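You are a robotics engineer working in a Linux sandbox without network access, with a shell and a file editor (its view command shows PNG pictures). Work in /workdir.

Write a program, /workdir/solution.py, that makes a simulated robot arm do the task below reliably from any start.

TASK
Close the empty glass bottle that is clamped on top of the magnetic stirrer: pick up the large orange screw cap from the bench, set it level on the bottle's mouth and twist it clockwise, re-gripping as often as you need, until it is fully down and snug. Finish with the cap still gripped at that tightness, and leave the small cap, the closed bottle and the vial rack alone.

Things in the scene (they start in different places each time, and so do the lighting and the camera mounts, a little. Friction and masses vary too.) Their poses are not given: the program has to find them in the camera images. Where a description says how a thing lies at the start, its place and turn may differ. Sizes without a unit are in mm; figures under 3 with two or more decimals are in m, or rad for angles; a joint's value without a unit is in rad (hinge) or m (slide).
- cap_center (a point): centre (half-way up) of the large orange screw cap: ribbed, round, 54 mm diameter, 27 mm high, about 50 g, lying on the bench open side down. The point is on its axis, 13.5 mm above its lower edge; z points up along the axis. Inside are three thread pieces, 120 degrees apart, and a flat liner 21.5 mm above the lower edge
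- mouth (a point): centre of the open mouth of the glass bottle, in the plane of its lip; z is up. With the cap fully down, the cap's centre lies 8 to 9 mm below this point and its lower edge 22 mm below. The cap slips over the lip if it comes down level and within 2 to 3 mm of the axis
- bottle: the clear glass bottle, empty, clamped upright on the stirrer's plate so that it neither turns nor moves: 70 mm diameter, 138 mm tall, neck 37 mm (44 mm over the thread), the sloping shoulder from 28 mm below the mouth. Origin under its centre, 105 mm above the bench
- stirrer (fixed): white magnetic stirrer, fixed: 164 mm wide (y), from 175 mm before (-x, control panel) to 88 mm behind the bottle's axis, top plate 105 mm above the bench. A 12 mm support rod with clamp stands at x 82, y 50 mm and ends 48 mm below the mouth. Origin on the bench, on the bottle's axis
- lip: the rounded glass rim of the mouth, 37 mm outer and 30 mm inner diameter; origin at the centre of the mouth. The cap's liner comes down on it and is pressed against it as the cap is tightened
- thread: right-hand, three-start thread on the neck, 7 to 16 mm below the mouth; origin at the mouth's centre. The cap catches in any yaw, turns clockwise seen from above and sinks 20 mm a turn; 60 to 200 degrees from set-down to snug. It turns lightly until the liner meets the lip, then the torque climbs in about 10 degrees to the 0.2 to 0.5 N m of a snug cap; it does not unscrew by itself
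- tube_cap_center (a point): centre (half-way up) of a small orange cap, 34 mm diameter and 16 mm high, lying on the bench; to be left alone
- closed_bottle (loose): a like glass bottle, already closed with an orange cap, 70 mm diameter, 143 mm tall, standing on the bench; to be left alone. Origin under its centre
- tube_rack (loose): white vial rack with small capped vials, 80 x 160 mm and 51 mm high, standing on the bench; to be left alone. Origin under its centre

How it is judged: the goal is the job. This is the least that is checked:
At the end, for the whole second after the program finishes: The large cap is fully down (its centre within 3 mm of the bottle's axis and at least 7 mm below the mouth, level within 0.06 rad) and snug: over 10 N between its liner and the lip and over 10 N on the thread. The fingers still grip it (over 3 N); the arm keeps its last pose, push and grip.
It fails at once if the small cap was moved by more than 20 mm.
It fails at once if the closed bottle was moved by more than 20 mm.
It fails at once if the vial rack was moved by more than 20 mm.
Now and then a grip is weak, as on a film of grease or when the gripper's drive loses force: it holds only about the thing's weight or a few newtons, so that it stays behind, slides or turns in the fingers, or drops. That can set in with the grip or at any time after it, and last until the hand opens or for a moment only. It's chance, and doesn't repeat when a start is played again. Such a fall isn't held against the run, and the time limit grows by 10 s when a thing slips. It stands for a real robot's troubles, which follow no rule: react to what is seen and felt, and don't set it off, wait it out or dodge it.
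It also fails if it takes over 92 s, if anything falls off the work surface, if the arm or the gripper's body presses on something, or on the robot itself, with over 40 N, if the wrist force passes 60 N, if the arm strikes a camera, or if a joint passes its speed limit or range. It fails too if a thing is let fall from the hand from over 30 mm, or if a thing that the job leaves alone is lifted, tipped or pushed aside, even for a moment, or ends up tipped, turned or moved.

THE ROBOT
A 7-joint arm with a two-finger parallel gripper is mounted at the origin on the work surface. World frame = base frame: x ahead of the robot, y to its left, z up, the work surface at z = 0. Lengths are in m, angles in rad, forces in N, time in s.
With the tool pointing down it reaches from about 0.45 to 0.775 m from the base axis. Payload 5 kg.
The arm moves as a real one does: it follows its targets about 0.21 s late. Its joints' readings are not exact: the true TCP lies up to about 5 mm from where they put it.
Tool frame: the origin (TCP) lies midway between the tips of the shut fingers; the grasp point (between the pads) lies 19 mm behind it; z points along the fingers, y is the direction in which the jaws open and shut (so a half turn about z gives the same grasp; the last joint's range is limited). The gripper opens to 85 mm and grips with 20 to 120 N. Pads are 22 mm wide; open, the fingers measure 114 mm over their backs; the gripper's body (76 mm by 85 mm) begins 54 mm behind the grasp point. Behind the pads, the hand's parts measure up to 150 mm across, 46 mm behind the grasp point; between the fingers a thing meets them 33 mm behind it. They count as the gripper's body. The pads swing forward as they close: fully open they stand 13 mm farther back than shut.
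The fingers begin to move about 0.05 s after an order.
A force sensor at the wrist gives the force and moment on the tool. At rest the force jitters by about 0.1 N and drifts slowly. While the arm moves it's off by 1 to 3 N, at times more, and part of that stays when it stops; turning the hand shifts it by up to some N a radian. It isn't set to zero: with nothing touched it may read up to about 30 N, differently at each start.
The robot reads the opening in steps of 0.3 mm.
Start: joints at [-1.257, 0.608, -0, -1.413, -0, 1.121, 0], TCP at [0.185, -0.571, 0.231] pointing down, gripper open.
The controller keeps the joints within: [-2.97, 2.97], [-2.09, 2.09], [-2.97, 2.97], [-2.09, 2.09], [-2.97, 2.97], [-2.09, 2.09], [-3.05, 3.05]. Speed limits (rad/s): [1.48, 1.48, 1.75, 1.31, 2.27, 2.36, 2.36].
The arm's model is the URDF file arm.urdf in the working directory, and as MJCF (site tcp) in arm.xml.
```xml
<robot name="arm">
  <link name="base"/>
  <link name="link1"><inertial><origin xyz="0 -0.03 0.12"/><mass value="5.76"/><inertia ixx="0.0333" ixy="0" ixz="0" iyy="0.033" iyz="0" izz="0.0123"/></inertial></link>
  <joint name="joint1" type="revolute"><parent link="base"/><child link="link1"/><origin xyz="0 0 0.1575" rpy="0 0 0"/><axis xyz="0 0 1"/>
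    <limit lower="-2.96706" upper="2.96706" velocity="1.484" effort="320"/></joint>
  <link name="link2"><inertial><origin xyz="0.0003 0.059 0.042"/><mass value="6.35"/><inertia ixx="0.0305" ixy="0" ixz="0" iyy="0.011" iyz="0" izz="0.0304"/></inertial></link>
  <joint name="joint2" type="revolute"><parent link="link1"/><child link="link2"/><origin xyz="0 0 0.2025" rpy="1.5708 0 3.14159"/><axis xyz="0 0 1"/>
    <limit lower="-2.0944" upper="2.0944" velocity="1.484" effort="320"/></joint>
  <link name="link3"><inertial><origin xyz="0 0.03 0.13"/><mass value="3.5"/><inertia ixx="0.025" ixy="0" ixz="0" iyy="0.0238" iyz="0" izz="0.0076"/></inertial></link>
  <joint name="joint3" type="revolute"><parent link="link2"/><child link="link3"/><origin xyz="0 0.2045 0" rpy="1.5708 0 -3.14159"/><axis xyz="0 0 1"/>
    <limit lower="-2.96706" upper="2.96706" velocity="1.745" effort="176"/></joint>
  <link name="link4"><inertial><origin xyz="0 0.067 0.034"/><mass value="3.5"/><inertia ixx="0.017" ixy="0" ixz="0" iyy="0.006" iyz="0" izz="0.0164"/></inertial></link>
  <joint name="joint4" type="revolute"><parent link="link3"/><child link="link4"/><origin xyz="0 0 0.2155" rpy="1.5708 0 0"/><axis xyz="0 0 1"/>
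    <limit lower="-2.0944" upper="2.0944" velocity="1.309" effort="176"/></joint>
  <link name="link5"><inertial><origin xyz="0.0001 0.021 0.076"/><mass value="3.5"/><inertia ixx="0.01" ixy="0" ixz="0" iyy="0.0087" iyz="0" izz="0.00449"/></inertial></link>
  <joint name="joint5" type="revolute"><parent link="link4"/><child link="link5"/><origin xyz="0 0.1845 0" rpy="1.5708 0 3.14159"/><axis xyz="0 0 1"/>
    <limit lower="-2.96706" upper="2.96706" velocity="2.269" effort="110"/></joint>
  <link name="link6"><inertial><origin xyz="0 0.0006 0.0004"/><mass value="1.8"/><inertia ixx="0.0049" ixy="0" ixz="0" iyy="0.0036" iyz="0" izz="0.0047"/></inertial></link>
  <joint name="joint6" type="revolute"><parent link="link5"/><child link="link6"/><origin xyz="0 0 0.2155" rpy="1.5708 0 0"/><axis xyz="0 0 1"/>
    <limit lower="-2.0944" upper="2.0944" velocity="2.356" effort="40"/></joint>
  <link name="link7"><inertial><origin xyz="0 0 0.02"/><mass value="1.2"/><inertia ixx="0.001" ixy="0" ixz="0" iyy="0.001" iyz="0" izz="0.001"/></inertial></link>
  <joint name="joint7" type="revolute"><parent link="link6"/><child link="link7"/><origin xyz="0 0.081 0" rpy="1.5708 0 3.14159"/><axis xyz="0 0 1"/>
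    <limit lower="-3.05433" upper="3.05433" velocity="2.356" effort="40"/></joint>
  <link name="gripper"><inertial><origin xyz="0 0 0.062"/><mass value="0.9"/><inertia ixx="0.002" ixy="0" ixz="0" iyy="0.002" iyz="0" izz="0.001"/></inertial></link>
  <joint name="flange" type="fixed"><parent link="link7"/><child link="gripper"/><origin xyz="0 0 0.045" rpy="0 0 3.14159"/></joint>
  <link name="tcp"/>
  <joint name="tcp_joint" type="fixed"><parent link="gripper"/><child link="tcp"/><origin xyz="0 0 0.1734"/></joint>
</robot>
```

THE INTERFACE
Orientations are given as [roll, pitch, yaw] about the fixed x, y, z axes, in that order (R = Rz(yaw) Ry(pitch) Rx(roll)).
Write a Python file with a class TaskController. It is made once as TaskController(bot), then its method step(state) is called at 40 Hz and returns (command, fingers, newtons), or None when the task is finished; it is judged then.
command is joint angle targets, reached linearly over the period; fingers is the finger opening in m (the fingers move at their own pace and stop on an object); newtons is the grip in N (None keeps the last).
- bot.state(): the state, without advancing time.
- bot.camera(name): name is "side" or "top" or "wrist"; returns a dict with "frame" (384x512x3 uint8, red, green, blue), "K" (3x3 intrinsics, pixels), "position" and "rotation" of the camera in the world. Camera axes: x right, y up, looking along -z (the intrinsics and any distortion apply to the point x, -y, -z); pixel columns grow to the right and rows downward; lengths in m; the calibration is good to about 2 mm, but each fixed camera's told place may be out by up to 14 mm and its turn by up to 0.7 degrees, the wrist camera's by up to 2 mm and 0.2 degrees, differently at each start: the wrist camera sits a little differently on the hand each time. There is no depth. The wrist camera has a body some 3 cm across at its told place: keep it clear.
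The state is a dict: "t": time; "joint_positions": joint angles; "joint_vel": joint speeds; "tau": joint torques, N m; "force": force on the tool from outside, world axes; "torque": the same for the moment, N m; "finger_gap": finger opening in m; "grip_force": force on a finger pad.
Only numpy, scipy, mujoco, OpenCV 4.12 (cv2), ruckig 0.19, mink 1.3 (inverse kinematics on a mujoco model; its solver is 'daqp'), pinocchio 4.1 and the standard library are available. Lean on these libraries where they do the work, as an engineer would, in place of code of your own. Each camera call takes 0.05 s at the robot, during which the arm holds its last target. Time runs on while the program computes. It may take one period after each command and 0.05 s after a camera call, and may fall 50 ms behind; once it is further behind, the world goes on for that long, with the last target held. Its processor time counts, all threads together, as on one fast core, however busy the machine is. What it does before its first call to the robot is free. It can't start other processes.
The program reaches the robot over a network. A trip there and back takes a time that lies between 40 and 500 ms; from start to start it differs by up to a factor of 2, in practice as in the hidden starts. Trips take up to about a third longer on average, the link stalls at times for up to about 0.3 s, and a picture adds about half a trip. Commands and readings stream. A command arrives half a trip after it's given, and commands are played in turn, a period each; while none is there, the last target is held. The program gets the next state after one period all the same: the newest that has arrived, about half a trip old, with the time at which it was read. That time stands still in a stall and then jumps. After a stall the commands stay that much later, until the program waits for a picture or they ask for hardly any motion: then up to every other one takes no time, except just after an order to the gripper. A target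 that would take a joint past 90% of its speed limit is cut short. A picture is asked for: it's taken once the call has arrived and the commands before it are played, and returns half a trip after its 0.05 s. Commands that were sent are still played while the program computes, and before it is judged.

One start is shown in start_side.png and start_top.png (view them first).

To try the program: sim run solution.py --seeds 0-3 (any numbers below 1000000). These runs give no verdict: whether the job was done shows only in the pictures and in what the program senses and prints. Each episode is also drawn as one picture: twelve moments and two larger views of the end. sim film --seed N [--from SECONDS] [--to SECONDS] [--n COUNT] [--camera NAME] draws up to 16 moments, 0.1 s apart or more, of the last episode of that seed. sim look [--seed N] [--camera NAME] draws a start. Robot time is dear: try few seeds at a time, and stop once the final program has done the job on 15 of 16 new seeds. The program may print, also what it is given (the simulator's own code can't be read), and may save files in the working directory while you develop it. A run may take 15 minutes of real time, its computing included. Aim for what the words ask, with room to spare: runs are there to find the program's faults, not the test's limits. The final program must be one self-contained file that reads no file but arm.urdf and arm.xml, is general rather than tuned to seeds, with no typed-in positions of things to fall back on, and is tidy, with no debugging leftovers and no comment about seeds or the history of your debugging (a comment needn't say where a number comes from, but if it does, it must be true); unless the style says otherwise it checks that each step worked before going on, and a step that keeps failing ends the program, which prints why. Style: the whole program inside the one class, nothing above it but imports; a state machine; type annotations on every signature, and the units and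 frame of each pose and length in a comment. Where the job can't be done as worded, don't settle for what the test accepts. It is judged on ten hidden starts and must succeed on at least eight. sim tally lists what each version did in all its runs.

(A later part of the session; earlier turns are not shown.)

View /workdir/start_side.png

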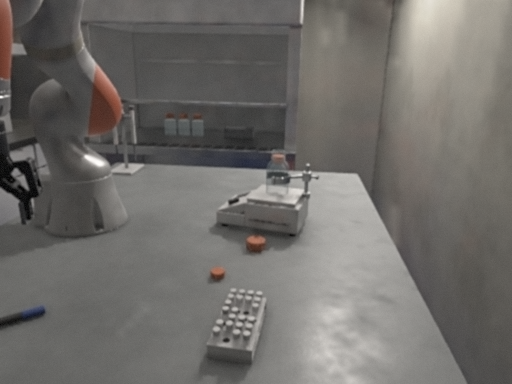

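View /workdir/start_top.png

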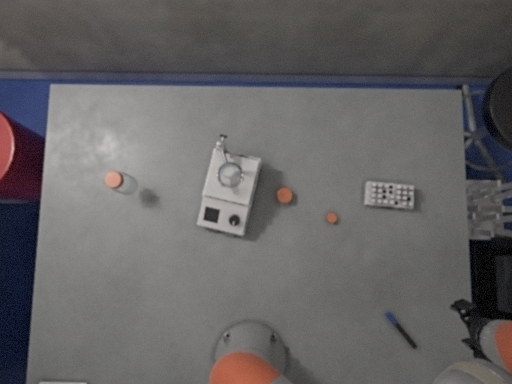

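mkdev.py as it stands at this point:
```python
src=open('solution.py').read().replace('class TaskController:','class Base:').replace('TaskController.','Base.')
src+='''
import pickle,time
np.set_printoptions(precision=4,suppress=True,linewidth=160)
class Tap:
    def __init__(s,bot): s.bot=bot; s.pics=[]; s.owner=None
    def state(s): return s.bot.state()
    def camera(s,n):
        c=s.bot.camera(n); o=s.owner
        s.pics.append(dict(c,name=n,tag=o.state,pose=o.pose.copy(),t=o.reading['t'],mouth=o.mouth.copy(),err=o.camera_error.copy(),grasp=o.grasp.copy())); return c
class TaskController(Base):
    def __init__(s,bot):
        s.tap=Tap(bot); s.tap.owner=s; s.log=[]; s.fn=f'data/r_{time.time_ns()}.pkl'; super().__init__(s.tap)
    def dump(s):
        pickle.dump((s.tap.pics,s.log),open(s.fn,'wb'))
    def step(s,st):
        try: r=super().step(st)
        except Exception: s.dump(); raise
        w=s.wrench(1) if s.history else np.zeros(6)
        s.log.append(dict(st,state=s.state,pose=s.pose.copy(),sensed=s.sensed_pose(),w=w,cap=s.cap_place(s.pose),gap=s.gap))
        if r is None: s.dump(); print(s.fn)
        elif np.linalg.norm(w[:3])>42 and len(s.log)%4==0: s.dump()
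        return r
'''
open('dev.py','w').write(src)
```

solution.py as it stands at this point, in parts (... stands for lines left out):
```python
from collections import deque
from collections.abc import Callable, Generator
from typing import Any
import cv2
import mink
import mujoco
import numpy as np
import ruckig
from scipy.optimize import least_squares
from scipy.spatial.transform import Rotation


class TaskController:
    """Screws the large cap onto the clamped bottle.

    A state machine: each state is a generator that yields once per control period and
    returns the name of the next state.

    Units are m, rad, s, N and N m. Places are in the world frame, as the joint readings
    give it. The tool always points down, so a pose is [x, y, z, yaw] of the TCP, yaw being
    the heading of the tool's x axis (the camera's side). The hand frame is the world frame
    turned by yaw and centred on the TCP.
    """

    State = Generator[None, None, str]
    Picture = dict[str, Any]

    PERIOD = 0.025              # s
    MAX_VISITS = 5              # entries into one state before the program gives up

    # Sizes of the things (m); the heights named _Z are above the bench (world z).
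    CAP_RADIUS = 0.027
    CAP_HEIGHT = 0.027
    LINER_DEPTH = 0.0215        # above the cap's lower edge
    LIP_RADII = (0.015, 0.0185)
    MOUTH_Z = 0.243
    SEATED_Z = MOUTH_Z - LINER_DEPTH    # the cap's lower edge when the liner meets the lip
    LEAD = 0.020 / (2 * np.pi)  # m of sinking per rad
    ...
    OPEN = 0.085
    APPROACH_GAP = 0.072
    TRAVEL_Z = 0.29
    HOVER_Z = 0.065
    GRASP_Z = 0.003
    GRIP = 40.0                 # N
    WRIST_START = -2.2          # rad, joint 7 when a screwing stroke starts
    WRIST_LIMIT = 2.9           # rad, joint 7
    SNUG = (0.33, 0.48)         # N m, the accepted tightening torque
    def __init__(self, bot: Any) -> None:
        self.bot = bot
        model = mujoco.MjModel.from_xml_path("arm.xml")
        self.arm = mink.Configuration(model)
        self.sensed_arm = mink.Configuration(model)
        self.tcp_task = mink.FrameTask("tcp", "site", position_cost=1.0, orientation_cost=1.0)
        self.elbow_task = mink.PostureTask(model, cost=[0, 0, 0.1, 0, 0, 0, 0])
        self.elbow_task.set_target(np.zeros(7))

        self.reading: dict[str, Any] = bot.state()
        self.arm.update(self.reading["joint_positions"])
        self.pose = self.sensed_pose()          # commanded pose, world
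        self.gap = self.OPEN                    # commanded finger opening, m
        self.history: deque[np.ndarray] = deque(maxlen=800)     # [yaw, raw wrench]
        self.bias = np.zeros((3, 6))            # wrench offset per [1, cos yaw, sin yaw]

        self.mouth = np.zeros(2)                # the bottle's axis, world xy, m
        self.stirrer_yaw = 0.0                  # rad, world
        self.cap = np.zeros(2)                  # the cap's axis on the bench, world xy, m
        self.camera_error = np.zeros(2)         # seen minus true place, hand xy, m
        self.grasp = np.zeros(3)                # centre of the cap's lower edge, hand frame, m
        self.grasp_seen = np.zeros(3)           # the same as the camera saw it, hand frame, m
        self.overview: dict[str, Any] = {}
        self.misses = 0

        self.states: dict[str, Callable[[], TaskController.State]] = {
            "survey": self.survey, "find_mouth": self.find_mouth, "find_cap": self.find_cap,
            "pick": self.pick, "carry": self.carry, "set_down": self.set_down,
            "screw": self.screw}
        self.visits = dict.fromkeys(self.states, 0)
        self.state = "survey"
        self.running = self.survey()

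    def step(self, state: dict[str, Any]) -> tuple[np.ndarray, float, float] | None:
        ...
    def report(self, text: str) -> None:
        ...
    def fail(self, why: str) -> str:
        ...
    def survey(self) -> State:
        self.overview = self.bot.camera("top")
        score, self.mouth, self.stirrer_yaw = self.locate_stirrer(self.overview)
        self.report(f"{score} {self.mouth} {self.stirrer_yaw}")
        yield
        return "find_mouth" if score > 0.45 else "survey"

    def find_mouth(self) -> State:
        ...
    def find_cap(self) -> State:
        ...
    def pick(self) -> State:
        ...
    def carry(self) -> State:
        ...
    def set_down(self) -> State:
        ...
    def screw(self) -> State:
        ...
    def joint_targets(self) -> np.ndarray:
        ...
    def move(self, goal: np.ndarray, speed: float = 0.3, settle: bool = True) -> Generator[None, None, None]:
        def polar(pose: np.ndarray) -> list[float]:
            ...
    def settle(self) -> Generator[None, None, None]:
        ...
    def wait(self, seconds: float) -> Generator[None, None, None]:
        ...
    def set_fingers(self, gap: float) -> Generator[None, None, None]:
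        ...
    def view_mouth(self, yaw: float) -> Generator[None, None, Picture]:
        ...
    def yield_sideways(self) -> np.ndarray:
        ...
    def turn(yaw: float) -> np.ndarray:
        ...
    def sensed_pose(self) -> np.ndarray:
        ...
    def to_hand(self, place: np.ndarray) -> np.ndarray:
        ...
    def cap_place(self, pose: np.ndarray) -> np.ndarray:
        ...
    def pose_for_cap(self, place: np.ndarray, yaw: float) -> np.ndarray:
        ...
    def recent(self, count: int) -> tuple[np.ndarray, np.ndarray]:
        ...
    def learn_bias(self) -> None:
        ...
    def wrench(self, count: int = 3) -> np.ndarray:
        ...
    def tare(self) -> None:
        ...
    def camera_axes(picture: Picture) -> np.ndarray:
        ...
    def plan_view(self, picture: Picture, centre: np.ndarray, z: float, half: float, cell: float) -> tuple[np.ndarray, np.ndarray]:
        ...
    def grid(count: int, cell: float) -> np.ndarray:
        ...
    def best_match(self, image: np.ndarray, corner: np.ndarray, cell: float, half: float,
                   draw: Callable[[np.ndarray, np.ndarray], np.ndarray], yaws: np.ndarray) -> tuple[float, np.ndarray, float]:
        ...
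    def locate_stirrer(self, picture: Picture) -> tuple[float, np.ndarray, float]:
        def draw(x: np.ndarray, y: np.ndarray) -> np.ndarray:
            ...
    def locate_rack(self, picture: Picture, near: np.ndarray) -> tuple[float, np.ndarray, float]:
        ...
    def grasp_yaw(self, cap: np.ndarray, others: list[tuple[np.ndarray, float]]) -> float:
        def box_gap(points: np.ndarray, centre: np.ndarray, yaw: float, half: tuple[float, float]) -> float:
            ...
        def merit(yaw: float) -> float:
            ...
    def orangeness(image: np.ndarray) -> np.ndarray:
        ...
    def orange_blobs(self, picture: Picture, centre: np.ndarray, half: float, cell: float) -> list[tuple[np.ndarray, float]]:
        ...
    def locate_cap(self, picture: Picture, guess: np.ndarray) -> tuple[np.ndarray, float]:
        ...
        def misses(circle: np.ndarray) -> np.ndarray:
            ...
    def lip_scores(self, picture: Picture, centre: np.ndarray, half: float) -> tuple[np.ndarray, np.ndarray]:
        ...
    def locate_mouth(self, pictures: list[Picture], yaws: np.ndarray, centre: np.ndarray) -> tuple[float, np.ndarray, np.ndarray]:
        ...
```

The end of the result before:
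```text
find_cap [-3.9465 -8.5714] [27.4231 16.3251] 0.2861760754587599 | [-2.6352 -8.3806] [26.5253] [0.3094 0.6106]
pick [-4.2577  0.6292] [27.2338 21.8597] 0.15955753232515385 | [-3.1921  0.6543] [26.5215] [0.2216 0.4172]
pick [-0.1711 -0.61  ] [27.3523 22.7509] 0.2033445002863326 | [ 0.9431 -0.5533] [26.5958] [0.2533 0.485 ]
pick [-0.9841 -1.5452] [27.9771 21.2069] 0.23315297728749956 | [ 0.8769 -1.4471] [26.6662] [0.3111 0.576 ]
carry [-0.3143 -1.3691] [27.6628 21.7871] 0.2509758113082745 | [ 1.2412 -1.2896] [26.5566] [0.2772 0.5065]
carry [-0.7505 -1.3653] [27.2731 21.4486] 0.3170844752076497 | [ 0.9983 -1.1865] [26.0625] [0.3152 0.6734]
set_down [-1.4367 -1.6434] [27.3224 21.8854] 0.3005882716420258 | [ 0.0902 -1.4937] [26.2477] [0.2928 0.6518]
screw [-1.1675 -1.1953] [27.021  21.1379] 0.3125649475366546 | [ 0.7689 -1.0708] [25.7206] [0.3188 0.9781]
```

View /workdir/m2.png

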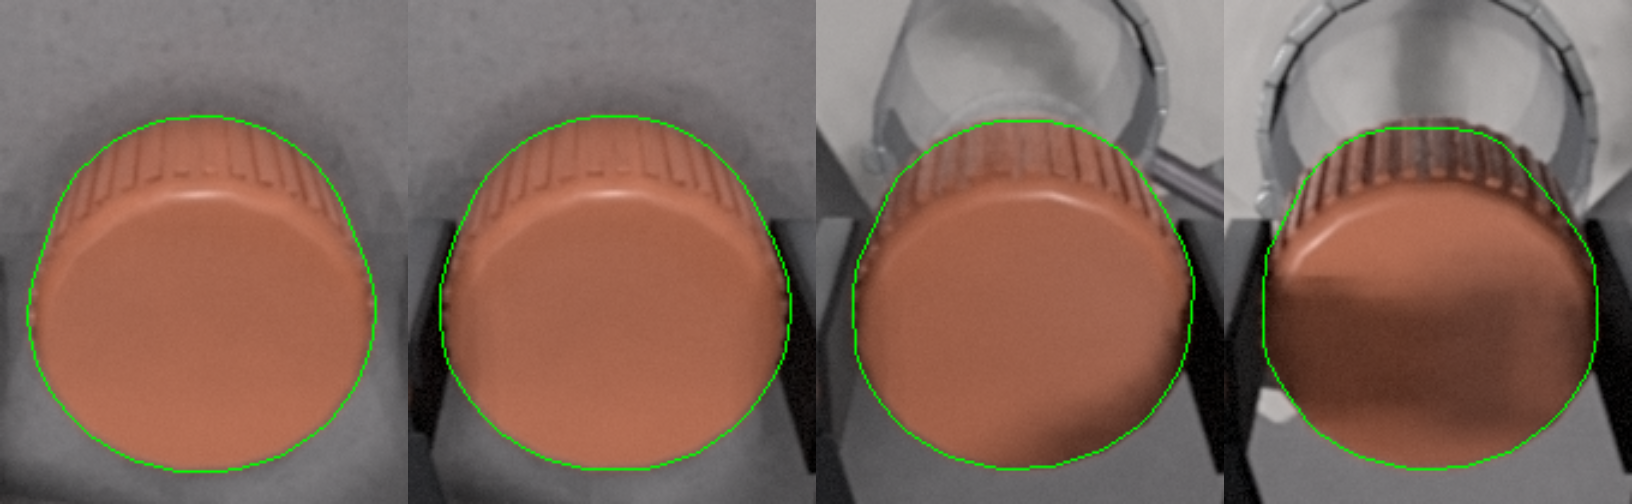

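```bash
cd /workdir; cat > solution.py <<'E'
from collections import deque
from collections.abc import Callable, Generator
from typing import Any

import cv2
import mink
import mujoco
import numpy as np
import ruckig
from scipy.optimize import least_squares
from scipy.spatial.transform import Rotation


class TaskController:
    """Screws the large cap onto the clamped bottle.

    A state machine: each state is a generator that yields once per control period and
    returns the name of the next state. Without mishaps the order is

        survey > find_mouth > find_cap > pick > carry > set_down > screw > verify > done

    and search, put_back, realign and regrip deal with a lost, slipped or misplaced cap.

    Units are m, rad, s, N and N m. "World" is the base frame as the joint readings give it.
    The tool always points down, so a pose is [x, y, z, yaw] of the TCP in the world, yaw
    being the heading of the tool's x axis (the camera's side). The "hand" frame is the world
    frame turned by yaw and centred on the TCP. The cap's place is the centre of its lower edge.
    """

    State = Generator[None, None, str]
    Action = Generator[None, None, None]
    Picture = dict[str, Any]
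    Disc = tuple[np.ndarray, float]             # centre (world xy, m) and radius (m)
    Match = tuple[float, np.ndarray, float]     # score, origin (world xy, m), yaw (world, rad)

    PERIOD = 0.025                      # s
    MAX_VISITS = 5                      # entries into one state before the program gives up

    CAP_RADIUS = 0.027                  # m
    CAP_HEIGHT = 0.027                  # m
    LIP_RADII = (0.015, 0.0185)         # m, inner and outer
    MOUTH_Z = 0.243                     # m, world
    OVER_LIP_Z = MOUTH_Z - 0.008        # m, world: a cap lower than this has slipped over the lip
    SEATED_Z = MOUTH_Z - 0.0215         # m, world: the cap's place with its liner on the lip
    LEAD = 0.020 / (2 * np.pi)          # m of sinking per rad of turning

    OPEN_GAP = 0.085                    # m, finger opening
    APPROACH_GAP = 0.072                # m, finger opening
    SHUT_GAP = 0.035                    # m, finger opening ordered to grip the cap
    GRIP = 40.0                         # N
    TRAVEL_Z = 0.28                     # m, world, TCP: clears everything on the bench
    HOVER_Z = 0.065                     # m, world, TCP: for a close look at the cap
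    TIP_RISE = 0.004                    # m, TCP above the cap's lower edge when gripping
    SLIP = 0.003                        # m of sliding in the fingers that calls for a new grip
    WRIST_RANGE = (-2.2, 2.85)          # rad, joint 7 at the start and the end of a stroke

    PUSH = 3.0                          # N, downward, while screwing
    SNUG_TORQUE = 0.30                  # N m, running mean at which the turning stops
    PEAK_TORQUE = 0.48                  # N m, momentary value at which the turning stops

    def __init__(self, bot: Any) -> None:
        self.bot = bot
        model = mujoco.MjModel.from_xml_path("arm.xml")
        self.arm = mink.Configuration(model)
        self.sensed_arm = mink.Configuration(model)
        self.tcp_task = mink.FrameTask("tcp", "site", position_cost=1.0, orientation_cost=1.0)
        self.elbow_task = mink.PostureTask(model, cost=[0, 0, 0.1, 0, 0, 0, 0])
        self.elbow_task.set_target(np.zeros(7))

        self.reading: dict[str, Any] = bot.state()
        self.arm.update(self.reading["joint_positions"])
        self.pose = self.sensed_pose()          # ordered pose, world
        self.park = self.pose.copy()            # pose out of the top camera's way, world
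        self.gap = self.OPEN_GAP                # ordered finger opening, m
        self.history: deque[np.ndarray] = deque(maxlen=800)     # rows of [yaw, raw wrench]
        self.bias = np.zeros((3, 6))            # wrench offset per [1, cos yaw, sin yaw]

        self.overview: dict[str, Any] = {}      # the latest top picture
        self.overview_axis = np.zeros(2)        # the bottle's axis as seen in it, world xy, m
        self.axis = np.zeros(2)                 # the bottle's axis, world xy, m
        self.stirrer_yaw = 0.0                  # world, rad
        self.camera_error = np.zeros(2)         # wrist camera, seen minus true, hand xy, m
        self.pick_pose = np.zeros(4)            # pose at which the cap is picked up, world
        self.grasp = np.zeros(3)                # the gripped cap's place, hand, m
        self.grasp_seen = np.zeros(2)           # its axis as the camera sees it, hand xy, m

        self.states: dict[str, Callable[[], TaskController.State]] = {
            state.__name__: state for state in (
                self.survey, self.find_mouth, self.find_cap, self.pick, self.carry, self.set_down,
                self.screw, self.verify, self.search, self.put_back, self.realign, self.regrip)}
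        self.visits = dict.fromkeys(self.states, 0)
        self.trouble = ""
        self.state = "survey"
        self.running = self.survey()

    def step(self, state: dict[str, Any]) -> tuple[np.ndarray, float, float] | None:
        self.reading = state
        self.history.append(np.r_[self.sensed_pose()[3], state["force"], state["torque"]])
        while self.state in self.states:
            try:
                next(self.running)
                return self.joint_targets(), self.gap, self.GRIP
            except StopIteration as end:
                self.enter(end.value)
        return None

    def enter(self, name: str) -> None:
        if name in self.states:
            self.visits[name] += 1
            self.running = self.states[name]()
            if self.visits[name] > self.MAX_VISITS:
                name = self.divert("failed", f"{name} keeps failing ({self.trouble})")
        self.state = name

    def divert(self, name: str, trouble: str) -> str:
        """Prints why the usual order is left, and returns the state to go to."""
        self.trouble = trouble
        print(f"{self.reading['t']:.1f} s, {self.state}: {trouble} -> {name}")
        return name

    # ---------------------------------------------------------------- the usual states

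    def survey(self) -> State:
        """Finds the stirrer, and so roughly the bottle, in the top picture."""
        self.overview = self.bot.camera("top")
        score, self.overview_axis, self.stirrer_yaw = self.locate_stirrer(self.overview)
        if score < 0.4:
            return self.divert("survey", "the stirrer is not in sight")
        self.axis = self.overview_axis
        yield from self.rise()
        return "find_mouth"

    def find_mouth(self) -> State:
        """Looks at the lip from three sides, which also calibrates camera and force sensor."""
        bearing = self.bearing(self.axis)
        yaws = np.clip(self.stirrer_yaw + np.array([-np.pi / 2, np.pi / 2, 2.7]),
                       bearing - 2.7, bearing + 2.7)
        picture = yield from self.view_mouth(yaws[0])
        scores = self.lip_scores(picture, 0.04)
        self.axis = self.axis + self.grid(0.04, 0.0004).reshape(-1, 2)[scores.argmax()]
        self.history.clear()
        pictures = []
        for yaw in yaws:
            pictures.append((yield from self.view_mouth(yaw)))
        self.bias = np.linalg.lstsq(*self.recent(len(self.history)), rcond=None)[0]
        score, shift, self.camera_error = self.locate_mouth(pictures, yaws)
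        self.debug(score, shift, self.camera_error)
        if score < 0.4:
            return self.divert("find_mouth", "the lip is not clear in the pictures")
        self.axis = self.axis + shift
        if np.linalg.norm(shift) > 0.012:
            return self.divert("find_mouth", "the pictures were taken too far off the axis")
        return "find_cap"

    def find_cap(self) -> State:
        """Visits the orange things of the top picture until one is the large cap on the bench."""
        discs = [(centre + self.axis - self.overview_axis, radius)
                 for centre, radius in self.orange_discs(self.overview)]
        discs = [disc for disc in discs if 0.42 < np.linalg.norm(disc[0]) < 0.785]
        for centre, _ in sorted(discs, key=lambda disc: abs(disc[1] - self.CAP_RADIUS)):
            yaw, clearance = self.choose_yaw(centre, [d for d in discs if d[0] is not centre])
            self.debug(discs, yaw, clearance)
            yield from self.rise()
            yield from self.move(np.r_[centre, self.TRAVEL_Z, yaw])
            seen = self.locate_cap(self.bot.camera("wrist"), np.r_[centre, 0.0])
            if seen is None:
                continue
            if clearance < -0.01:
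                return self.divert("failed", "there is no room for the fingers round the cap")
            self.pick_pose = np.r_[seen, self.TIP_RISE, yaw]
            return "pick"
        return self.divert("search", "no large cap lies flat on the bench within reach")

    def pick(self) -> State:
        """Centres the hand over the cap, grips it and lifts it a little."""
        self.gap = self.APPROACH_GAP
        spot, yaw = self.pick_pose[:2], self.pick_pose[3]
        if not (yield from self.feel_down(np.r_[spot, self.HOVER_Z, yaw], 0.3)):
            return self.divert("search", "the hand touched something above the cap")
        seen = self.locate_cap(self.bot.camera("wrist"), np.r_[spot, 0.0])
        if seen is None or np.linalg.norm(seen - spot) > 0.015:
            return self.divert("search", "the cap is not where it was")
        self.pick_pose[:2] = seen - self.turn(yaw) @ self.camera_error
        yield from self.move(np.r_[self.pick_pose[:2], self.HOVER_Z - 0.02, yaw], settle=False)
        if not (yield from self.feel_down(self.pick_pose, 0.04)):
            yield from self.move(self.pose + [0, 0, 0.02, 0])
            return self.divert("pick", "the fingers touched something beside the cap")
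        if not (yield from self.take_hold(0.0)):
            yield from self.release()
            return self.divert("pick", "the fingers have no firm hold")
        self.grasp[0] = self.grasp_seen[0] - self.camera_error[0]
        self.debug(self.grasp, self.grasp_seen)
        yield from self.move(self.pose + [0, 0, 0.012, 0])
        slide = self.measure_slide()
        if slide is None:
            return self.divert("search", "the cap fell out of the hand")
        if abs(slide) > self.SLIP or not self.gripping():
            return self.divert("put_back", "the cap did not come up firmly")
        return "carry"

    def carry(self) -> State:
        """Brings the cap to just above the mouth, with the wrist wound back for the stroke."""
        yield from self.rise()
        if self.fingers_empty():
            return self.divert("search", "the cap fell on the way up")
        if not self.gripping():
            return self.divert("put_back", "the grip gave way on the way up")
        goal = self.pose_for_cap(np.r_[self.axis, 0.0], self.stroke_yaw())
        yield from self.move(np.r_[goal[:2], self.TRAVEL_Z, goal[3]], swing=0.5)
        if self.measure_slide() is None:
            return self.divert("regrip", "the cap fell on the way to the bottle")
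        return "set_down"

    def set_down(self) -> State:
        """Lowers the cap over the lip until it rests on the thread."""
        above = np.r_[self.cap_place()[:2], self.MOUTH_Z + 0.004]
        yield from self.move(self.pose_for_cap(above, self.pose[3]), climb=0.08)
        yield from self.lower_to_contact(self.SEATED_Z - 0.002)
        slide = self.measure_slide()
        self.debug(self.cap_place(), self.wrench(), slide)
        if slide is None or abs(slide) > self.SLIP or not self.gripping():
            return self.divert("regrip", "the cap slid in the fingers")
        if self.cap_place()[2] > self.OVER_LIP_Z:
            return self.divert("realign", "the cap came down on the lip")
        return "screw"

    def screw(self) -> State:
        """Turns the cap clockwise, following the thread and giving way to side forces."""
        cap, yaw = self.cap_place(), self.pose[3]
        start_yaw = yaw
        # Once the liner is down, about 1 rad of play in the thread is left, then the tightening.
        longest = max(cap[2] - self.SEATED_Z, 0.0) / self.LEAD + 2.2
        while True:
            force, torque = self.wrench()[:3], self.wrench(16)[5]
            if torque > self.SNUG_TORQUE or self.wrench()[5] > self.PEAK_TORQUE:
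                return "verify"
            if not self.gripping():
                return self.divert("regrip", "the grip gave way")
            if np.linalg.norm(force) > 35.0:
                return self.divert("regrip", "the cap is binding")
            if start_yaw - yaw > longest or self.bearing(self.axis) - yaw > self.WRIST_RANGE[1]:
                return self.divert("regrip", "the stroke ended with the cap not yet tight")

            height = cap[2] - self.SEATED_Z
            speed = min(0.04 + 1.5 * (start_yaw - yaw),                         # rad/s
                        np.interp(height, [0.0005, 0.002], [0.2, 0.4]),
                        np.interp(torque, [0.05, 0.15], [0.4, 0.05]))
            if self.sensed_pose()[3] - yaw > 0.01 + 0.6 * speed:    # the arm has fallen behind
                speed = 0.0
            sinking = np.interp(force[2], [self.PUSH + 1.0, self.PUSH + 5.0], [1.0, 0.0])
            yaw -= speed * self.PERIOD
            cap += (self.give_way(force) - [0, 0, sinking * self.LEAD * speed]) * self.PERIOD
            cap[2] = max(cap[2], self.SEATED_Z - 0.004)
            self.pose = self.pose_for_cap(cap, yaw)
            yield

    def verify(self) -> State:
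        """Lets the forces settle, then checks that the cap is down, tight and still gripped."""
        peak = 0.0
        for _ in range(round(1.2 / self.PERIOD)):
            peak = max(peak, self.wrench(16)[5])
            self.pose[:3] += self.give_way(self.wrench()[:3]) * self.PERIOD
            yield
        slide = self.measure_slide()
        yield from self.wait(0.2)
        torque, depth = self.wrench(8)[5], self.MOUTH_Z - self.cap_place()[2]
        self.debug(peak, slide, self.wrench(8), self.reading["tau"][6])
        if slide is None or abs(slide) > self.SLIP or not self.gripping():
            return self.divert("regrip", "the cap slid in the fingers")
        if self.cap_place()[2] > self.SEATED_Z + 0.0035:
            return self.divert("regrip", "the cap is tight but not fully down")
        if peak < self.SNUG_TORQUE - 0.02 or torque < 0.2:
            return self.divert("screw", "the torque did not hold")
        print(f"Cap snug at {torque:.2f} N m, its lower edge {depth * 1000:.1f} mm below the mouth.")
        return "done"

    # ---------------------------------------------------------------- recovery states

    def search(self) -> State:
        """Clears the top camera's view and takes a new picture of the bench."""
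        yield from self.release()
        yield from self.rise()
        yield from self.move(np.r_[self.park[:2], self.TRAVEL_Z, self.park[3]])
        self.overview = self.bot.camera("top")
        return "find_cap"

    def put_back(self) -> State:
        """Sets a badly held cap down where it was picked up, and lets go."""
        if np.linalg.norm(self.pose[:2] - self.pick_pose[:2]) > 0.01:
            yield from self.rise()
            yield from self.move(np.r_[self.pick_pose[:2], self.TRAVEL_Z, self.pick_pose[3]], swing=0.5)
        if self.pose[2] > self.HOVER_Z:
            yield from self.feel_down(np.r_[self.pose[:2], 0.035, self.pose[3]], 0.3)
            if self.measure_slide() is None:
                return self.divert("search", "the cap fell on the way back")
        if self.cap_place()[2] > 0.005:
            yield from self.move(self.pose - [0, 0, self.cap_place()[2] - 0.005, 0], climb=0.05)
        yield from self.lower_to_contact(max(-0.002, self.TIP_RISE - 0.002 + self.grasp[2]))
        yield from self.release()
        return "pick"

    def realign(self) -> State:
        """Lifts the cap off the lip and shifts it towards the side on which it touched."""
        wrench = self.wrench(8)
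        lever = 0.1734      # m, from the wrist down to the TCP
        side = np.array([-wrench[4] - lever * wrench[0], wrench[3] - lever * wrench[1]])
        self.debug(side / wrench[2])
        yield from self.move(self.pose + [0, 0, 0.005, 0], settle=False)
        yield from self.move(self.pose + np.r_[0.002 * side / np.linalg.norm(side), 0, 0], settle=False)
        return "set_down"

    def regrip(self) -> State:
        """Leaves the cap on the bottle, looks at how it sits and grips it anew."""
        yield from self.release()
        yield from self.rise()
        yaw = self.stroke_yaw()
        picture = yield from self.view_mouth(yaw)
        error = self.turn(yaw) @ self.camera_error
        height = self.cap_height(picture, np.r_[self.axis + error, self.OVER_LIP_Z - 0.005])
        self.debug(height)
        if height is None:
            return self.divert("search", "the cap is not on the bottle")
        askew = height > self.OVER_LIP_Z
        height = np.clip(height, self.SEATED_Z - 0.002, self.MOUTH_Z)
        yield from self.move(np.r_[self.axis, self.TRAVEL_Z, yaw], settle=False)
        if not (yield from self.feel_down(np.r_[self.axis, height + self.TIP_RISE, yaw], 0.05)):
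            return self.divert("regrip", "the fingers touched something beside the cap")
        if not (yield from self.take_hold(height)):
            return self.divert("regrip", "the fingers have no firm hold")
        if askew:
            return self.divert("put_back", "the cap sits askew on the lip")
        return "screw"

    # ---------------------------------------------------------------- motion

    def joint_targets(self) -> np.ndarray:
        rotation = mink.SO3.from_rpy_radians(np.pi, 0.0, self.pose[3])
        self.tcp_task.set_target(mink.SE3.from_rotation_and_translation(rotation, self.pose[:3]))
        for _ in range(2):
            change = mink.solve_ik(self.arm, [self.tcp_task, self.elbow_task], 1.0, "daqp",
                                   damping=1e-8, limits=[])
            self.arm.integrate_inplace(change, 1.0)
        return self.arm.q

    def move(self, goal: np.ndarray, climb: float = 0.3, swing: float = 0.9, settle: bool = True) -> Action:
        """Goes round the base to a pose (world), at up to climb m/s in z and swing rad/s."""
        ends = [[np.hypot(*pose[:2]), self.bearing(pose), pose[2], self.bearing(pose) - pose[3]]
                for pose in (self.pose, goal)]
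        # The elbow moves fast when the arm is nearly stretched.
        stretch = np.interp(max(ends[0][0], ends[1][0]), [0.66, 0.78], [0.2, 0.08])     # m/s
        request = ruckig.InputParameter(4)
        request.current_position, request.target_position = ends
        request.max_velocity = [stretch, swing, climb, 1.8]
        request.max_acceleration = [1.0, 2.0 * swing, 1.0, 5.0]
        request.max_jerk = [6.0, 10.0, 6.0, 30.0]
        request.synchronization = ruckig.Synchronization.Phase
        path = ruckig.Trajectory(4)
        ruckig.Ruckig(4).calculate(request, path)
        for t in np.arange(self.PERIOD, path.duration + self.PERIOD, self.PERIOD):
            reach, bearing, z, wrist = path.at_time(min(t, path.duration))[0]
            self.pose = np.array([reach * np.cos(bearing), reach * np.sin(bearing), z, bearing - wrist])
            yield
        if settle:
            yield from self.wait(2.0, self.arrived)

    def rise(self) -> Action:
        yield from self.move(np.r_[self.pose[:2], self.TRAVEL_Z, self.pose[3]], settle=False)

    def feel_down(self, goal: np.ndarray, climb: float) -> Generator[None, None, bool]:
        """Moves to a pose (world); on meeting something it backs off and returns False."""
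        free = self.wrench(8)[2]
        for _ in self.move(goal, climb):
            if self.wrench()[2] - free > 12.0:
                self.pose[2] = self.sensed_pose()[2] + 0.002
                yield from self.wait(0.3)
                return False
            yield
        return True

    def lower_to_contact(self, floor: float) -> Action:
        """Lowers the cap until it is borne, or until its place is at floor (world z, m)."""
        yield from self.wait(0.25)
        self.bias[0] += self.wrench(6)
        while self.wrench()[2] < 2.0 and self.cap_place()[2] > floor:
            # The order never leads the arm by much, so a slow link does not harden the touch.
            if self.sensed_pose()[2] - self.pose[2] < 0.0014:
                self.pose[2] -= 0.004 * self.PERIOD
            yield
        self.pose[2] = self.sensed_pose()[2] - 0.0002
        yield from self.wait(0.5)

    def give_way(self, force: np.ndarray) -> np.ndarray:
        """The velocity (world, m/s) that eases side forces and keeps a light downward push."""
        side = np.linalg.norm(force[:2])
        return np.r_[6e-5 * force[:2] * max(side - 1.5, 0.0) / max(side, 1.5), 4e-5 * (force[2] - self.PUSH)]

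    def wait(self, seconds: float, until: Callable[[], bool] = lambda: False) -> Action:
        for _ in range(round(seconds / self.PERIOD)):
            if until():
                return
            yield

    def view_mouth(self, yaw: float) -> Generator[None, None, Picture]:
        """A wrist picture of the mouth, at the slant at which a gripped cap is seen."""
        stand_off = self.turn(yaw) @ [0.033, 0.0]       # world xy, m
        yield from self.move(np.r_[self.axis + stand_off, self.MOUTH_Z + 0.022, yaw])
        return self.bot.camera("wrist")

    def stroke_yaw(self) -> float:
        return self.bearing(self.axis) - self.WRIST_RANGE[0]

    def choose_yaw(self, cap: np.ndarray, others: list[Disc]) -> tuple[float, float]:
        """The yaw (world) that leaves most room round a cap (world xy), and that room in m."""
        def box_gap(points: np.ndarray, centre: np.ndarray, yaw: float, half: tuple[float, float]) -> float:
            excess = abs((points - centre) @ self.turn(yaw)) - half
            return (np.linalg.norm(np.maximum(excess, 0), axis=1) + np.minimum(excess.max(axis=1), 0)).min()

        def mirrored(*points: tuple[float, float]) -> np.ndarray:
            return np.array([(x * i, y * j) for x, y in points for i in (-1, 1) for j in (-1, 1)])

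        # Outlines in hand xy, m: up to the rack's height, and above it.
        fingers = mirrored((0.015, 0.040), (0.015, 0.060))
        body = np.r_[mirrored((0.020, 0.075), (0.040, 0.043)), [(0.105, -0.02), (0.105, 0.02)]]
        stirrer = self.axis + self.turn(self.stirrer_yaw) @ [-0.0435, 0.0]      # its middle, world xy
        shift = self.axis - self.overview_axis
        rack_score, rack, rack_yaw = self.locate_rack(self.overview, cap - shift)
        self.debug(rack_score, rack, rack_yaw)

        def room(yaw: float) -> float:
            low, high = cap + fingers @ self.turn(yaw).T, cap + body @ self.turn(yaw).T
            gaps = [box_gap(high, stirrer, self.stirrer_yaw, (0.1315, 0.082))]
            gaps += [np.linalg.norm(low - centre, axis=1).min() - radius for centre, radius in others]
            if rack_score > 0.55:
                gaps.append(box_gap(low, rack + shift, rack_yaw, (0.04, 0.08)))
            return min(*gaps, 0.04)

        best = max(self.bearing(cap) + np.arange(-2.7, 2.7, 0.1),
                   key=lambda yaw: room(yaw) - 0.001 * abs(yaw - self.stroke_yaw()))
        return best, room(best)

    # ---------------------------------------------------------------- the grip

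    def fingers_empty(self) -> bool:
        return self.reading["finger_gap"] < 0.046

    def gripping(self) -> bool:
        return 0.050 < self.reading["finger_gap"] < 0.057 and self.reading["grip_force"] > 0.5 * self.GRIP

    def take_hold(self, height: float) -> Generator[None, None, bool]:
        """Grips the cap, whose place is at height (world z, m), and notes how it is seen."""
        self.gap = self.SHUT_GAP
        yield from self.wait(2.0, lambda: self.gripping() or self.fingers_empty())
        yield from self.wait(0.15)
        seen = self.locate_cap(self.bot.camera("wrist"), np.r_[self.pose[:2], height])
        if seen is None or not self.gripping():
            return False
        self.grasp_seen = self.turn(-self.pose[3]) @ (seen - self.pose[:2])
        self.grasp = np.array([0.0, 0.0, height - self.pose[2]])
        return True

    def release(self) -> Action:
        self.gap = self.APPROACH_GAP
        yield from self.wait(2.0, lambda: self.reading["finger_gap"] > self.APPROACH_GAP - 0.003)

    def measure_slide(self) -> float | None:
        """How far (m, up) the cap has slid in the fingers since the last look; None if it is gone."""
        hand = self.sensed_pose()
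        expected = np.r_[hand[:2] + self.turn(hand[3]) @ self.grasp_seen, hand[2] + self.grasp[2]]
        height = None if self.fingers_empty() else self.cap_height(self.bot.camera("wrist"), expected)
        if height is None:
            return None
        slide = height - expected[2]
        self.debug("slide", slide)
        if abs(slide) > self.SLIP:
            self.grasp[2] += slide
        return slide

    # ---------------------------------------------------------------- frames and forces

    @staticmethod
    def turn(yaw: float) -> np.ndarray:
        return np.array([[np.cos(yaw), -np.sin(yaw)], [np.sin(yaw), np.cos(yaw)]])

    @staticmethod
    def bearing(place: np.ndarray) -> float:
        return float(np.arctan2(place[1], place[0]))

    def sensed_pose(self) -> np.ndarray:
        joints = self.reading["joint_positions"]
        self.sensed_arm.update(joints)
        tcp = self.sensed_arm.get_transform_frame_to_world("tcp", "site")
        return np.r_[tcp.translation(), joints[0] - joints[6]]

    def arrived(self) -> bool:
        error = abs(self.sensed_pose() - self.pose)
        return error[:3].max() < 0.0005 and error[3] < 0.004

    def cap_place(self) -> np.ndarray:
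        """The gripped cap's place (world, m) at the ordered pose."""
        return self.pose[:3] + np.r_[self.turn(self.pose[3]) @ self.grasp[:2], self.grasp[2]]

    def pose_for_cap(self, place: np.ndarray, yaw: float) -> np.ndarray:
        """The pose (world) that brings the gripped cap to a place (world, m)."""
        return np.r_[place[:2] - self.turn(yaw) @ self.grasp[:2], place[2] - self.grasp[2], yaw]

    def recent(self, count: int) -> tuple[np.ndarray, np.ndarray]:
        """The latest readings: the terms of the offset model, and the raw wrenches."""
        rows = np.array([self.history[-i] for i in range(1, min(count, len(self.history)) + 1)])
        return np.c_[np.ones(len(rows)), np.cos(rows[:, 0]), np.sin(rows[:, 0])], rows[:, 1:]

    def wrench(self, count: int = 3) -> np.ndarray:
        """Force and moment on the tool (world axes), less the offset, over the latest readings."""
        terms, raw = self.recent(count)
        return (raw - terms @ self.bias).mean(axis=0)

    # ---------------------------------------------------------------- vision

    @staticmethod
    def projection(picture: Picture) -> np.ndarray:
        """Takes an offset from the camera (world axes, m) to homogeneous pixels."""
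        axes = Rotation.from_euler("xyz", picture["rotation"]).as_matrix() * [1, -1, -1]
        return picture["K"] @ axes.T

    @staticmethod
    def grid(half: float, cell: float) -> np.ndarray:
        """The xy offsets (m) of the cells of a square plan view from its middle."""
        steps = np.arange(-round(half / cell), round(half / cell) + 1) * cell
        return np.stack(np.meshgrid(steps, steps), axis=-1)

    def plan_view(self, picture: Picture, middle: np.ndarray, half: float, cell: float) -> np.ndarray:
        """The picture laid on the level square round middle (world, m); columns x, rows y."""
        count = round(half / cell)
        corner = middle - [count * cell, count * cell, 0] - picture["position"]
        homography = self.projection(picture) @ np.c_[[cell, 0, 0], [0, cell, 0], corner]
        return cv2.warpPerspective(picture["frame"].astype(np.float32), homography, (2 * count + 1,) * 2,
                                   flags=cv2.INTER_LINEAR | cv2.WARP_INVERSE_MAP,
                                   borderMode=cv2.BORDER_REPLICATE)

    def best_match(self, plan: np.ndarray, middle: np.ndarray, cell: float, half: float,
                   draw: Callable[[np.ndarray, np.ndarray], np.ndarray], yaws: np.ndarray) -> Match:
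        """Where in a plan view a shape, drawn in its own xy (m) out to half, fits best."""
        grid = self.grid(half, cell)
        matches = []
        for yaw in yaws:
            local = grid @ self.turn(yaw)
            pattern = draw(local[..., 0], local[..., 1]).astype(np.float32)
            scores = cv2.matchTemplate(plan, pattern, cv2.TM_CCOEFF_NORMED)
            _, score, _, spot = cv2.minMaxLoc(scores)
            matches.append((score, middle[:2] + (np.array(spot) - len(scores) // 2) * cell, yaw))
        return max(matches, key=lambda match: match[0])

    def locate_stirrer(self, picture: Picture) -> Match:
        def draw(x: np.ndarray, y: np.ndarray) -> np.ndarray:
            """The stirrer's brightness from above, in its own frame (m)."""
            display = (abs(x + 0.128) < 0.021) & (abs(y - 0.038) < 0.021)
            knob = np.hypot(x + 0.128, y + 0.039) < 0.018
            bottle = np.hypot(x, y) < 0.04
            case = (x > -0.172) & (x < 0.085) & (abs(y) < 0.079)
            return np.select([display | knob, bottle, case], [0.15, 0.75, 1.0], 0.55)

        middle = np.array([0.55, 0.0, 0.095])       # world, m: mid-reach, near the plate's height
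        plan = self.plan_view(picture, middle, 0.6, 0.004).mean(axis=2)
        return self.best_match(plan, middle, 0.004, 0.21, draw, np.arange(-np.pi, np.pi, 0.1))

    def locate_rack(self, picture: Picture, near: np.ndarray) -> Match:
        """The rack, if it is near a place (world xy, m): a rectangle full of fine detail."""
        middle = np.r_[near, 0.04]
        grey = np.log(self.plan_view(picture, middle, 0.33, 0.003).mean(axis=2) + 10)
        detail = np.minimum(abs(grey - cv2.GaussianBlur(grey, (0, 0), 2)), 0.12)
        return self.best_match(cv2.GaussianBlur(detail, (0, 0), 1.5), middle, 0.003, 0.11,
                               lambda x, y: (abs(x) < 0.04) & (abs(y) < 0.08), np.arange(0, np.pi, 0.1))

    @staticmethod
    def orange(image: np.ndarray) -> np.ndarray:
        red, green, _ = cv2.split(cv2.GaussianBlur(image.astype(np.float32), (0, 0), 1))
        return (red - green > 0.06 * (red + green) + 11).astype(np.uint8)

    def orange_discs(self, picture: Picture) -> list[Disc]:
        """The orange things of about a cap's size, taken to be as high as the large cap."""
        middle, half, cell = np.array([0.3, 0.0, self.CAP_HEIGHT]), 0.7, 0.002      # world, m
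        plan = self.plan_view(picture, middle, half, cell)
        _, labels, stats, _ = cv2.connectedComponentsWithStats(self.orange(plan))
        discs = []
        for label, (left, top, width, height, area) in enumerate(stats):
            if 0.010 < np.sqrt(area / np.pi) * cell < 0.045:
                window = np.s_[top:top + height, left:left + width]
                colour = (plan[window][..., 0] - plan[window][..., 1]) * (labels[window] == label)
                rows, columns = np.nonzero(colour > 0.5 * np.percentile(colour, 80))
                centre = middle[:2] - half + np.array([left + columns.mean(), top + rows.mean()]) * cell
                discs.append((centre, float(np.sqrt(len(rows) / np.pi) * cell)))
        return discs

    def fit_cap(self, picture: Picture, guess: np.ndarray) -> tuple[np.ndarray, float] | None:
        """Fits an upright cylinder to the orange outline nearest a guessed place (world, m).

        The cylinder stands at the guess's height. Returns its axis (world xy, m) and radius (m).
        """
        projection, eye = self.projection(picture), picture["position"]
        mask = self.orange(picture["frame"])
        pixel = projection @ (guess + [0, 0, self.CAP_HEIGHT / 2] - eye)
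        least_area = (0.5 * self.CAP_RADIUS * picture["K"][0, 0] / pixel[2]) ** 2 * np.pi
        hulls = [cv2.convexHull(contour) for contour in
                 cv2.findContours(mask, cv2.RETR_EXTERNAL, cv2.CHAIN_APPROX_SIMPLE)[0]]
        hulls = [hull for hull in hulls if cv2.contourArea(hull) > least_area]
        if not hulls:
            return None
        hull = max(hulls, key=lambda hull: cv2.pointPolygonTest(hull, tuple(pixel[:2] / pixel[2]), True))
        outline = cv2.findNonZero(cv2.polylines(np.zeros_like(mask), [hull], True, 1))[:, 0]
        rays = np.c_[outline, np.ones(len(outline))] @ np.linalg.inv(projection).T
        slopes = rays[:, :2] / rays[:, 2:]
        feet = eye[:2] + slopes * (guess[2] - eye[2])
        wall = self.CAP_HEIGHT - 0.002      # m: the top edge is rounded off

        def misses(circle: np.ndarray) -> np.ndarray:
            """How far (m) each ray of the outline passes outside the cylinder."""
            start = feet - circle[:2]
            rise = np.clip(-(start * slopes).sum(axis=1) / (slopes ** 2).sum(axis=1), 0, wall)
            return np.linalg.norm(start + slopes * rise[:, None], axis=1) - circle[2]

        fit = least_squares(misses, np.r_[(feet + slopes * wall / 2).mean(axis=0), self.CAP_RADIUS],
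                            loss="soft_l1", f_scale=0.0005, x_scale=0.001)
        self.debug("fit", fit.x, np.median(abs(fit.fun)))
        return (fit.x[:2], fit.x[2]) if np.median(abs(fit.fun)) < 0.002 else None

    def locate_cap(self, picture: Picture, guess: np.ndarray) -> np.ndarray | None:
        """The seen axis (world xy, m) of the large cap, if it is near a guessed place (world, m)."""
        fit = self.fit_cap(picture, guess)
        if fit is None or abs(fit[1] - self.CAP_RADIUS) > 0.003 or np.linalg.norm(fit[0] - guess[:2]) > 0.05:
            return None
        return fit[0]

    def cap_height(self, picture: Picture, guess: np.ndarray) -> float | None:
        """The cap's place in z (world, m), given that it is on the upright through guess (world, m)."""
        eye, z = picture["position"], guess[2]
        for _ in range(2):
            fit = self.fit_cap(picture, np.r_[guess[:2], z])
            if fit is None:
                return None
            slope = (fit[0] - eye[:2]) / (z + self.CAP_HEIGHT / 2 - eye[2])
            z += (guess[:2] - fit[0]) @ slope / (slope @ slope)
            if abs(z - guess[2]) > 0.035:
                return None
        on_upright = np.linalg.norm(fit[0] - guess[:2]) < 0.01
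        return z if on_upright and abs(fit[1] - self.CAP_RADIUS) < 0.005 else None

    def lip_scores(self, picture: Picture, half: float) -> np.ndarray:
        """For each 0.4 mm cell within half (m) of the axis: how well a lip centred there shows.

        Only the far side of the ring counts, as it stands out against the bench.
        """
        cell = 0.0004
        inner, outer = self.LIP_RADII
        plan = self.plan_view(picture, np.r_[self.axis, self.MOUTH_Z], half + outer + 0.003, cell)
        grey = cv2.GaussianBlur(plan.mean(axis=2), (0, 0), 1.2)
        angles = self.bearing(self.axis - picture["position"][:2]) + np.linspace(-1.75, 1.75, 48)
        scores = np.zeros((2 * round(half / cell) + 1,) * 2, np.float32)
        for angle in angles:
            direction = self.turn(angle)[:, 0] / cell
            inside, band, outside = (
                cv2.getRectSubPix(grey, scores.shape, tuple(len(grey) // 2 + radius * direction))
                for radius in (inner - 0.0012, (inner + outer) / 2, outer + 0.0012))
            ridge = abs(band - (inside + outside) / 2) - abs(inside - outside) / 2
            scores += np.tanh(np.maximum(ridge, 0) / 8)
        return scores / len(angles)

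    def locate_mouth(self, pictures: list[Picture], yaws: np.ndarray) -> tuple[float, np.ndarray, np.ndarray]:
        """Score, shift of the axis (world xy, m) and camera error (hand xy, m) that suit all views."""
        cell, count = 0.0004, 45
        maps = [self.lip_scores(picture, 0.028) for picture in pictures]
        fits = []
        for error in self.grid(0.0064, cell).reshape(-1, 2):
            total = sum(cv2.getRectSubPix(scores, (2 * count + 1,) * 2,
                                          tuple(len(scores) // 2 + self.turn(yaw) @ error / cell))
                        for scores, yaw in zip(maps, yaws))
            _, score, _, spot = cv2.minMaxLoc(total)
            fits.append((score / len(maps), (np.array(spot) - count) * cell, error))
        return max(fits, key=lambda fit: fit[0])
E
sed -i 's/mouth=o.mouth.copy()/mouth=o.axis.copy(),seen=o.grasp_seen.copy()/; s/cap=s.cap_place(s.pose)/cap=s.cap_place()/' mkdev.py
python - <<'E'
s=open('/workdir/mkdev.py').read()
s=s.replace("    def dump(s):","""    def debug(s,*a):
        f=lambda x: np.round(x,4) if isinstance(x,(float,np.floating)) else x
        print(f"  [{s.reading['t']:.1f} {s.state}]",*[f(x) for x in a if not isinstance(x,list)])
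    def dump(s):""")
open('/workdir/mkdev.py','w').write(s)
E
python mkdev.py; sim run dev.py --seeds 6,2,9
```

```text
seed 6: ran (45.58 s, 0.06 s of it while the program computed)
  peaks (forces smoothed over 0.04 s; joint_speed as a share of its limit): {'wrist_N': 10.68, 'joint_speed': 0.76}
  printed:
      [9.4 find_mouth] 0.9426 [ 0.0012 -0.0012] [-0.0012 -0.0012]
      [9.4 find_cap] 0.8459 [ 0.5248 -0.463 ] 3.0
      [9.4 find_cap] 0.7133 0.04
      [12.2 find_cap] fit [ 0.5832 -0.238   0.0264] 0.0005
      [14.1 pick] fit [ 0.5828 -0.2397  0.0266] 0.0003
      [17.1 pick] fit [ 0.5827 -0.2403  0.027 ] 0.0003
      [17.1 pick] [-0.0005  0.     -0.004 ] [-0.0017 -0.0016]
      [18.3 pick] fit [ 0.5827 -0.2402  0.0269] 0.0003
      [18.3 pick] fit [ 0.5826 -0.2402  0.027 ] 0.0003
      [18.3 pick] slide -0.0001
      [22.2 carry] fit [0.5635 0.111  0.0265] 0.0003
      [22.2 carry] fit [0.5637 0.1108 0.0267] 0.0003
      [22.2 carry] slide -0.0005
      [30.6 set_down] fit [0.5636 0.1111 0.0265] 0.0003
      [30.6 set_down] fit [0.5636 0.1111 0.0265] 0.0003
      [30.6 set_down] slide 0.0
      [30.6 set_down] [0.5616 0.1108 0.2237] [-0.2739  0.0362  4.1873 -0.0436  0.038  -0.0209] 0.0
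      [43.6 verify] fit [0.5612 0.109  0.0263] 0.0003
      [43.6 verify] fit [0.5615 0.1092 0.0261] 0.0003
      [43.6 verify] slide 0.0005
      [44.1 verify] 0.3715 0.0005 [ 1.2602  1.3534  3.6754  0.5045 -0.09    0.3175] 0.3059
    Cap snug at 0.32 N m, its lower edge 22.3 mm below the mouth.
    data/r_1799219826480093524.pkl
seed 2: ran (71.41 s, 0.07 s of it while the program computed)
  peaks (forces smoothed over 0.04 s; joint_speed as a share of its limit): {'wrist_N': 11.08, 'joint_speed': 0.76}
  printed:
      [9.8 find_mouth] 0.5248 [-0.0032  0.0168] [ 0.0064 -0.0008]
    9.8 s, find_mouth: the pictures were taken too far off the axis -> find_mouth
      [19.1 find_mouth] 0.7792 [0.0024 0.002 ] [-0.0016 -0.0008]
      [19.1 find_cap] 0.6635 [0.5527 0.4547] 2.8
      [19.1 find_cap] 1.2311 -0.001
      [22.6 find_cap] fit [0.5254 0.4079 0.0384] 0.0003
      [22.6 find_cap] 0.6093 [0.4138 0.1262] 2.9
      [22.6 find_cap] 0.7392 0.04
      [25.1 find_cap] fit [ 0.5912 -0.0944  0.0271] 0.0006
      [27.1 pick] fit [ 0.5906 -0.0953  0.0268] 0.0004
      [30.0 pick] fit [ 0.5907 -0.0958  0.0266] 0.0003
      [30.0 pick] [-0.0003  0.     -0.004 ] [-0.0019 -0.0012]
      [31.0 pick] fit [ 0.5905 -0.0958  0.0267] 0.0003
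      [31.0 pick] fit [ 0.5906 -0.0957  0.0267] 0.0003
      [31.0 pick] slide 0.0002
    31.0 s, pick: the cap did not come up firmly -> put_back
      [36.1 pick] fit [ 0.5908 -0.0953  0.0267] 0.0004
      [39.0 pick] fit [ 0.5908 -0.0957  0.0266] 0.0003
      [39.0 pick] [-0.0003  0.     -0.004 ] [-0.0019 -0.0012]
      [40.0 pick] fit [ 0.5907 -0.0956  0.0267] 0.0003
      [40.0 pick] fit [ 0.5907 -0.0956  0.0267] 0.0003
      [40.0 pick] slide 0.0
      [43.4 carry] fit [0.5424 0.105  0.026 ] 0.0003
      [43.4 carry] fit [0.5427 0.1047 0.0261] 0.0003
      [43.4 carry] slide -0.0006
      [51.1 set_down] fit [0.5426 0.105  0.0259] 0.0004
      [51.1 set_down] fit [0.5425 0.105  0.0259] 0.0004
      [51.1 set_down] slide 0.0001
      [51.1 set_down] [0.5404 0.1052 0.2264] [ 0.3738  0.2316  4.1095 -0.0259 -0.0473 -0.0313] 0.0001
      [67.4 verify] fit [0.5385 0.1051 0.026 ] 0.0003
      [67.4 verify] fit [0.5391 0.1049 0.0258] 0.0003
      [67.4 verify] slide 0.0008
      [67.9 verify] 0.3544 0.0008 [ 2.1246  1.0746  3.3425  0.3325 -0.5679  0.0495] 0.0449
    67.9 s, verify: the torque did not hold -> screw
      [69.5 verify] fit [0.5388 0.1052 0.0259] 0.0003
      [69.5 verify] fit [0.5393 0.105  0.0257] 0.0003
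      [69.5 verify] slide 0.0008
      [70.0 verify] 0.4366 0.0008 [ 3.1682  0.4079  4.0144  0.2648 -0.8321  0.2824] 0.2853
    Cap snug at 0.28 N m, its lower edge 22.4 mm below the mouth.
    data/r_1799219826479739854.pkl
seed 9: ran (50.51 s, 0.15 s of it while the program computed)
  peaks (forces smoothed over 0.04 s; joint_speed as a share of its limit): {'wrist_N': 2.22, 'joint_speed': 0.76}
  printed:
      [10.2 find_mouth] 0.4983 [-0.008  0.018] [ 0.0052 -0.0044]
    10.2 s, find_mouth: the pictures were taken too far off the axis -> find_mouth
      [20.2 find_mouth] 0.3275 [-0.008   0.0172] [ 0.0064 -0.0012]
    20.2 s, find_mouth: the lip is not clear in the pictures -> find_mouth
      [30.1 find_mouth] 0.3127 [-0.002   0.0004] [0.0016 0.002 ]
    30.1 s, find_mouth: the lip is not clear in the pictures -> find_mouth
      [39.6 find_mouth] 0.3087 [-0.0016 -0.0004] [0.     0.0012]
    39.6 s, find_mouth: the lip is not clear in the pictures -> find_mouth
      [48.7 find_mouth] 0.3135 [-0.0012 -0.0004] [0.     0.0016]
    48.7 s, find_mouth: the lip is not clear in the pictures -> find_mouth
    48.7 s, find_mouth: find_mouth keeps failing (the lip is not clear in the pictures) -> failed
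    data/r_1799219826489199011.pkl
seed 2 drawn, picture: /workdir/pics/film_8_2.png
seed 6 drawn, picture: /workdir/pics/film_8_6.png
seed 9 drawn, picture: /workdir/pics/film_8_9.png
3 run
```

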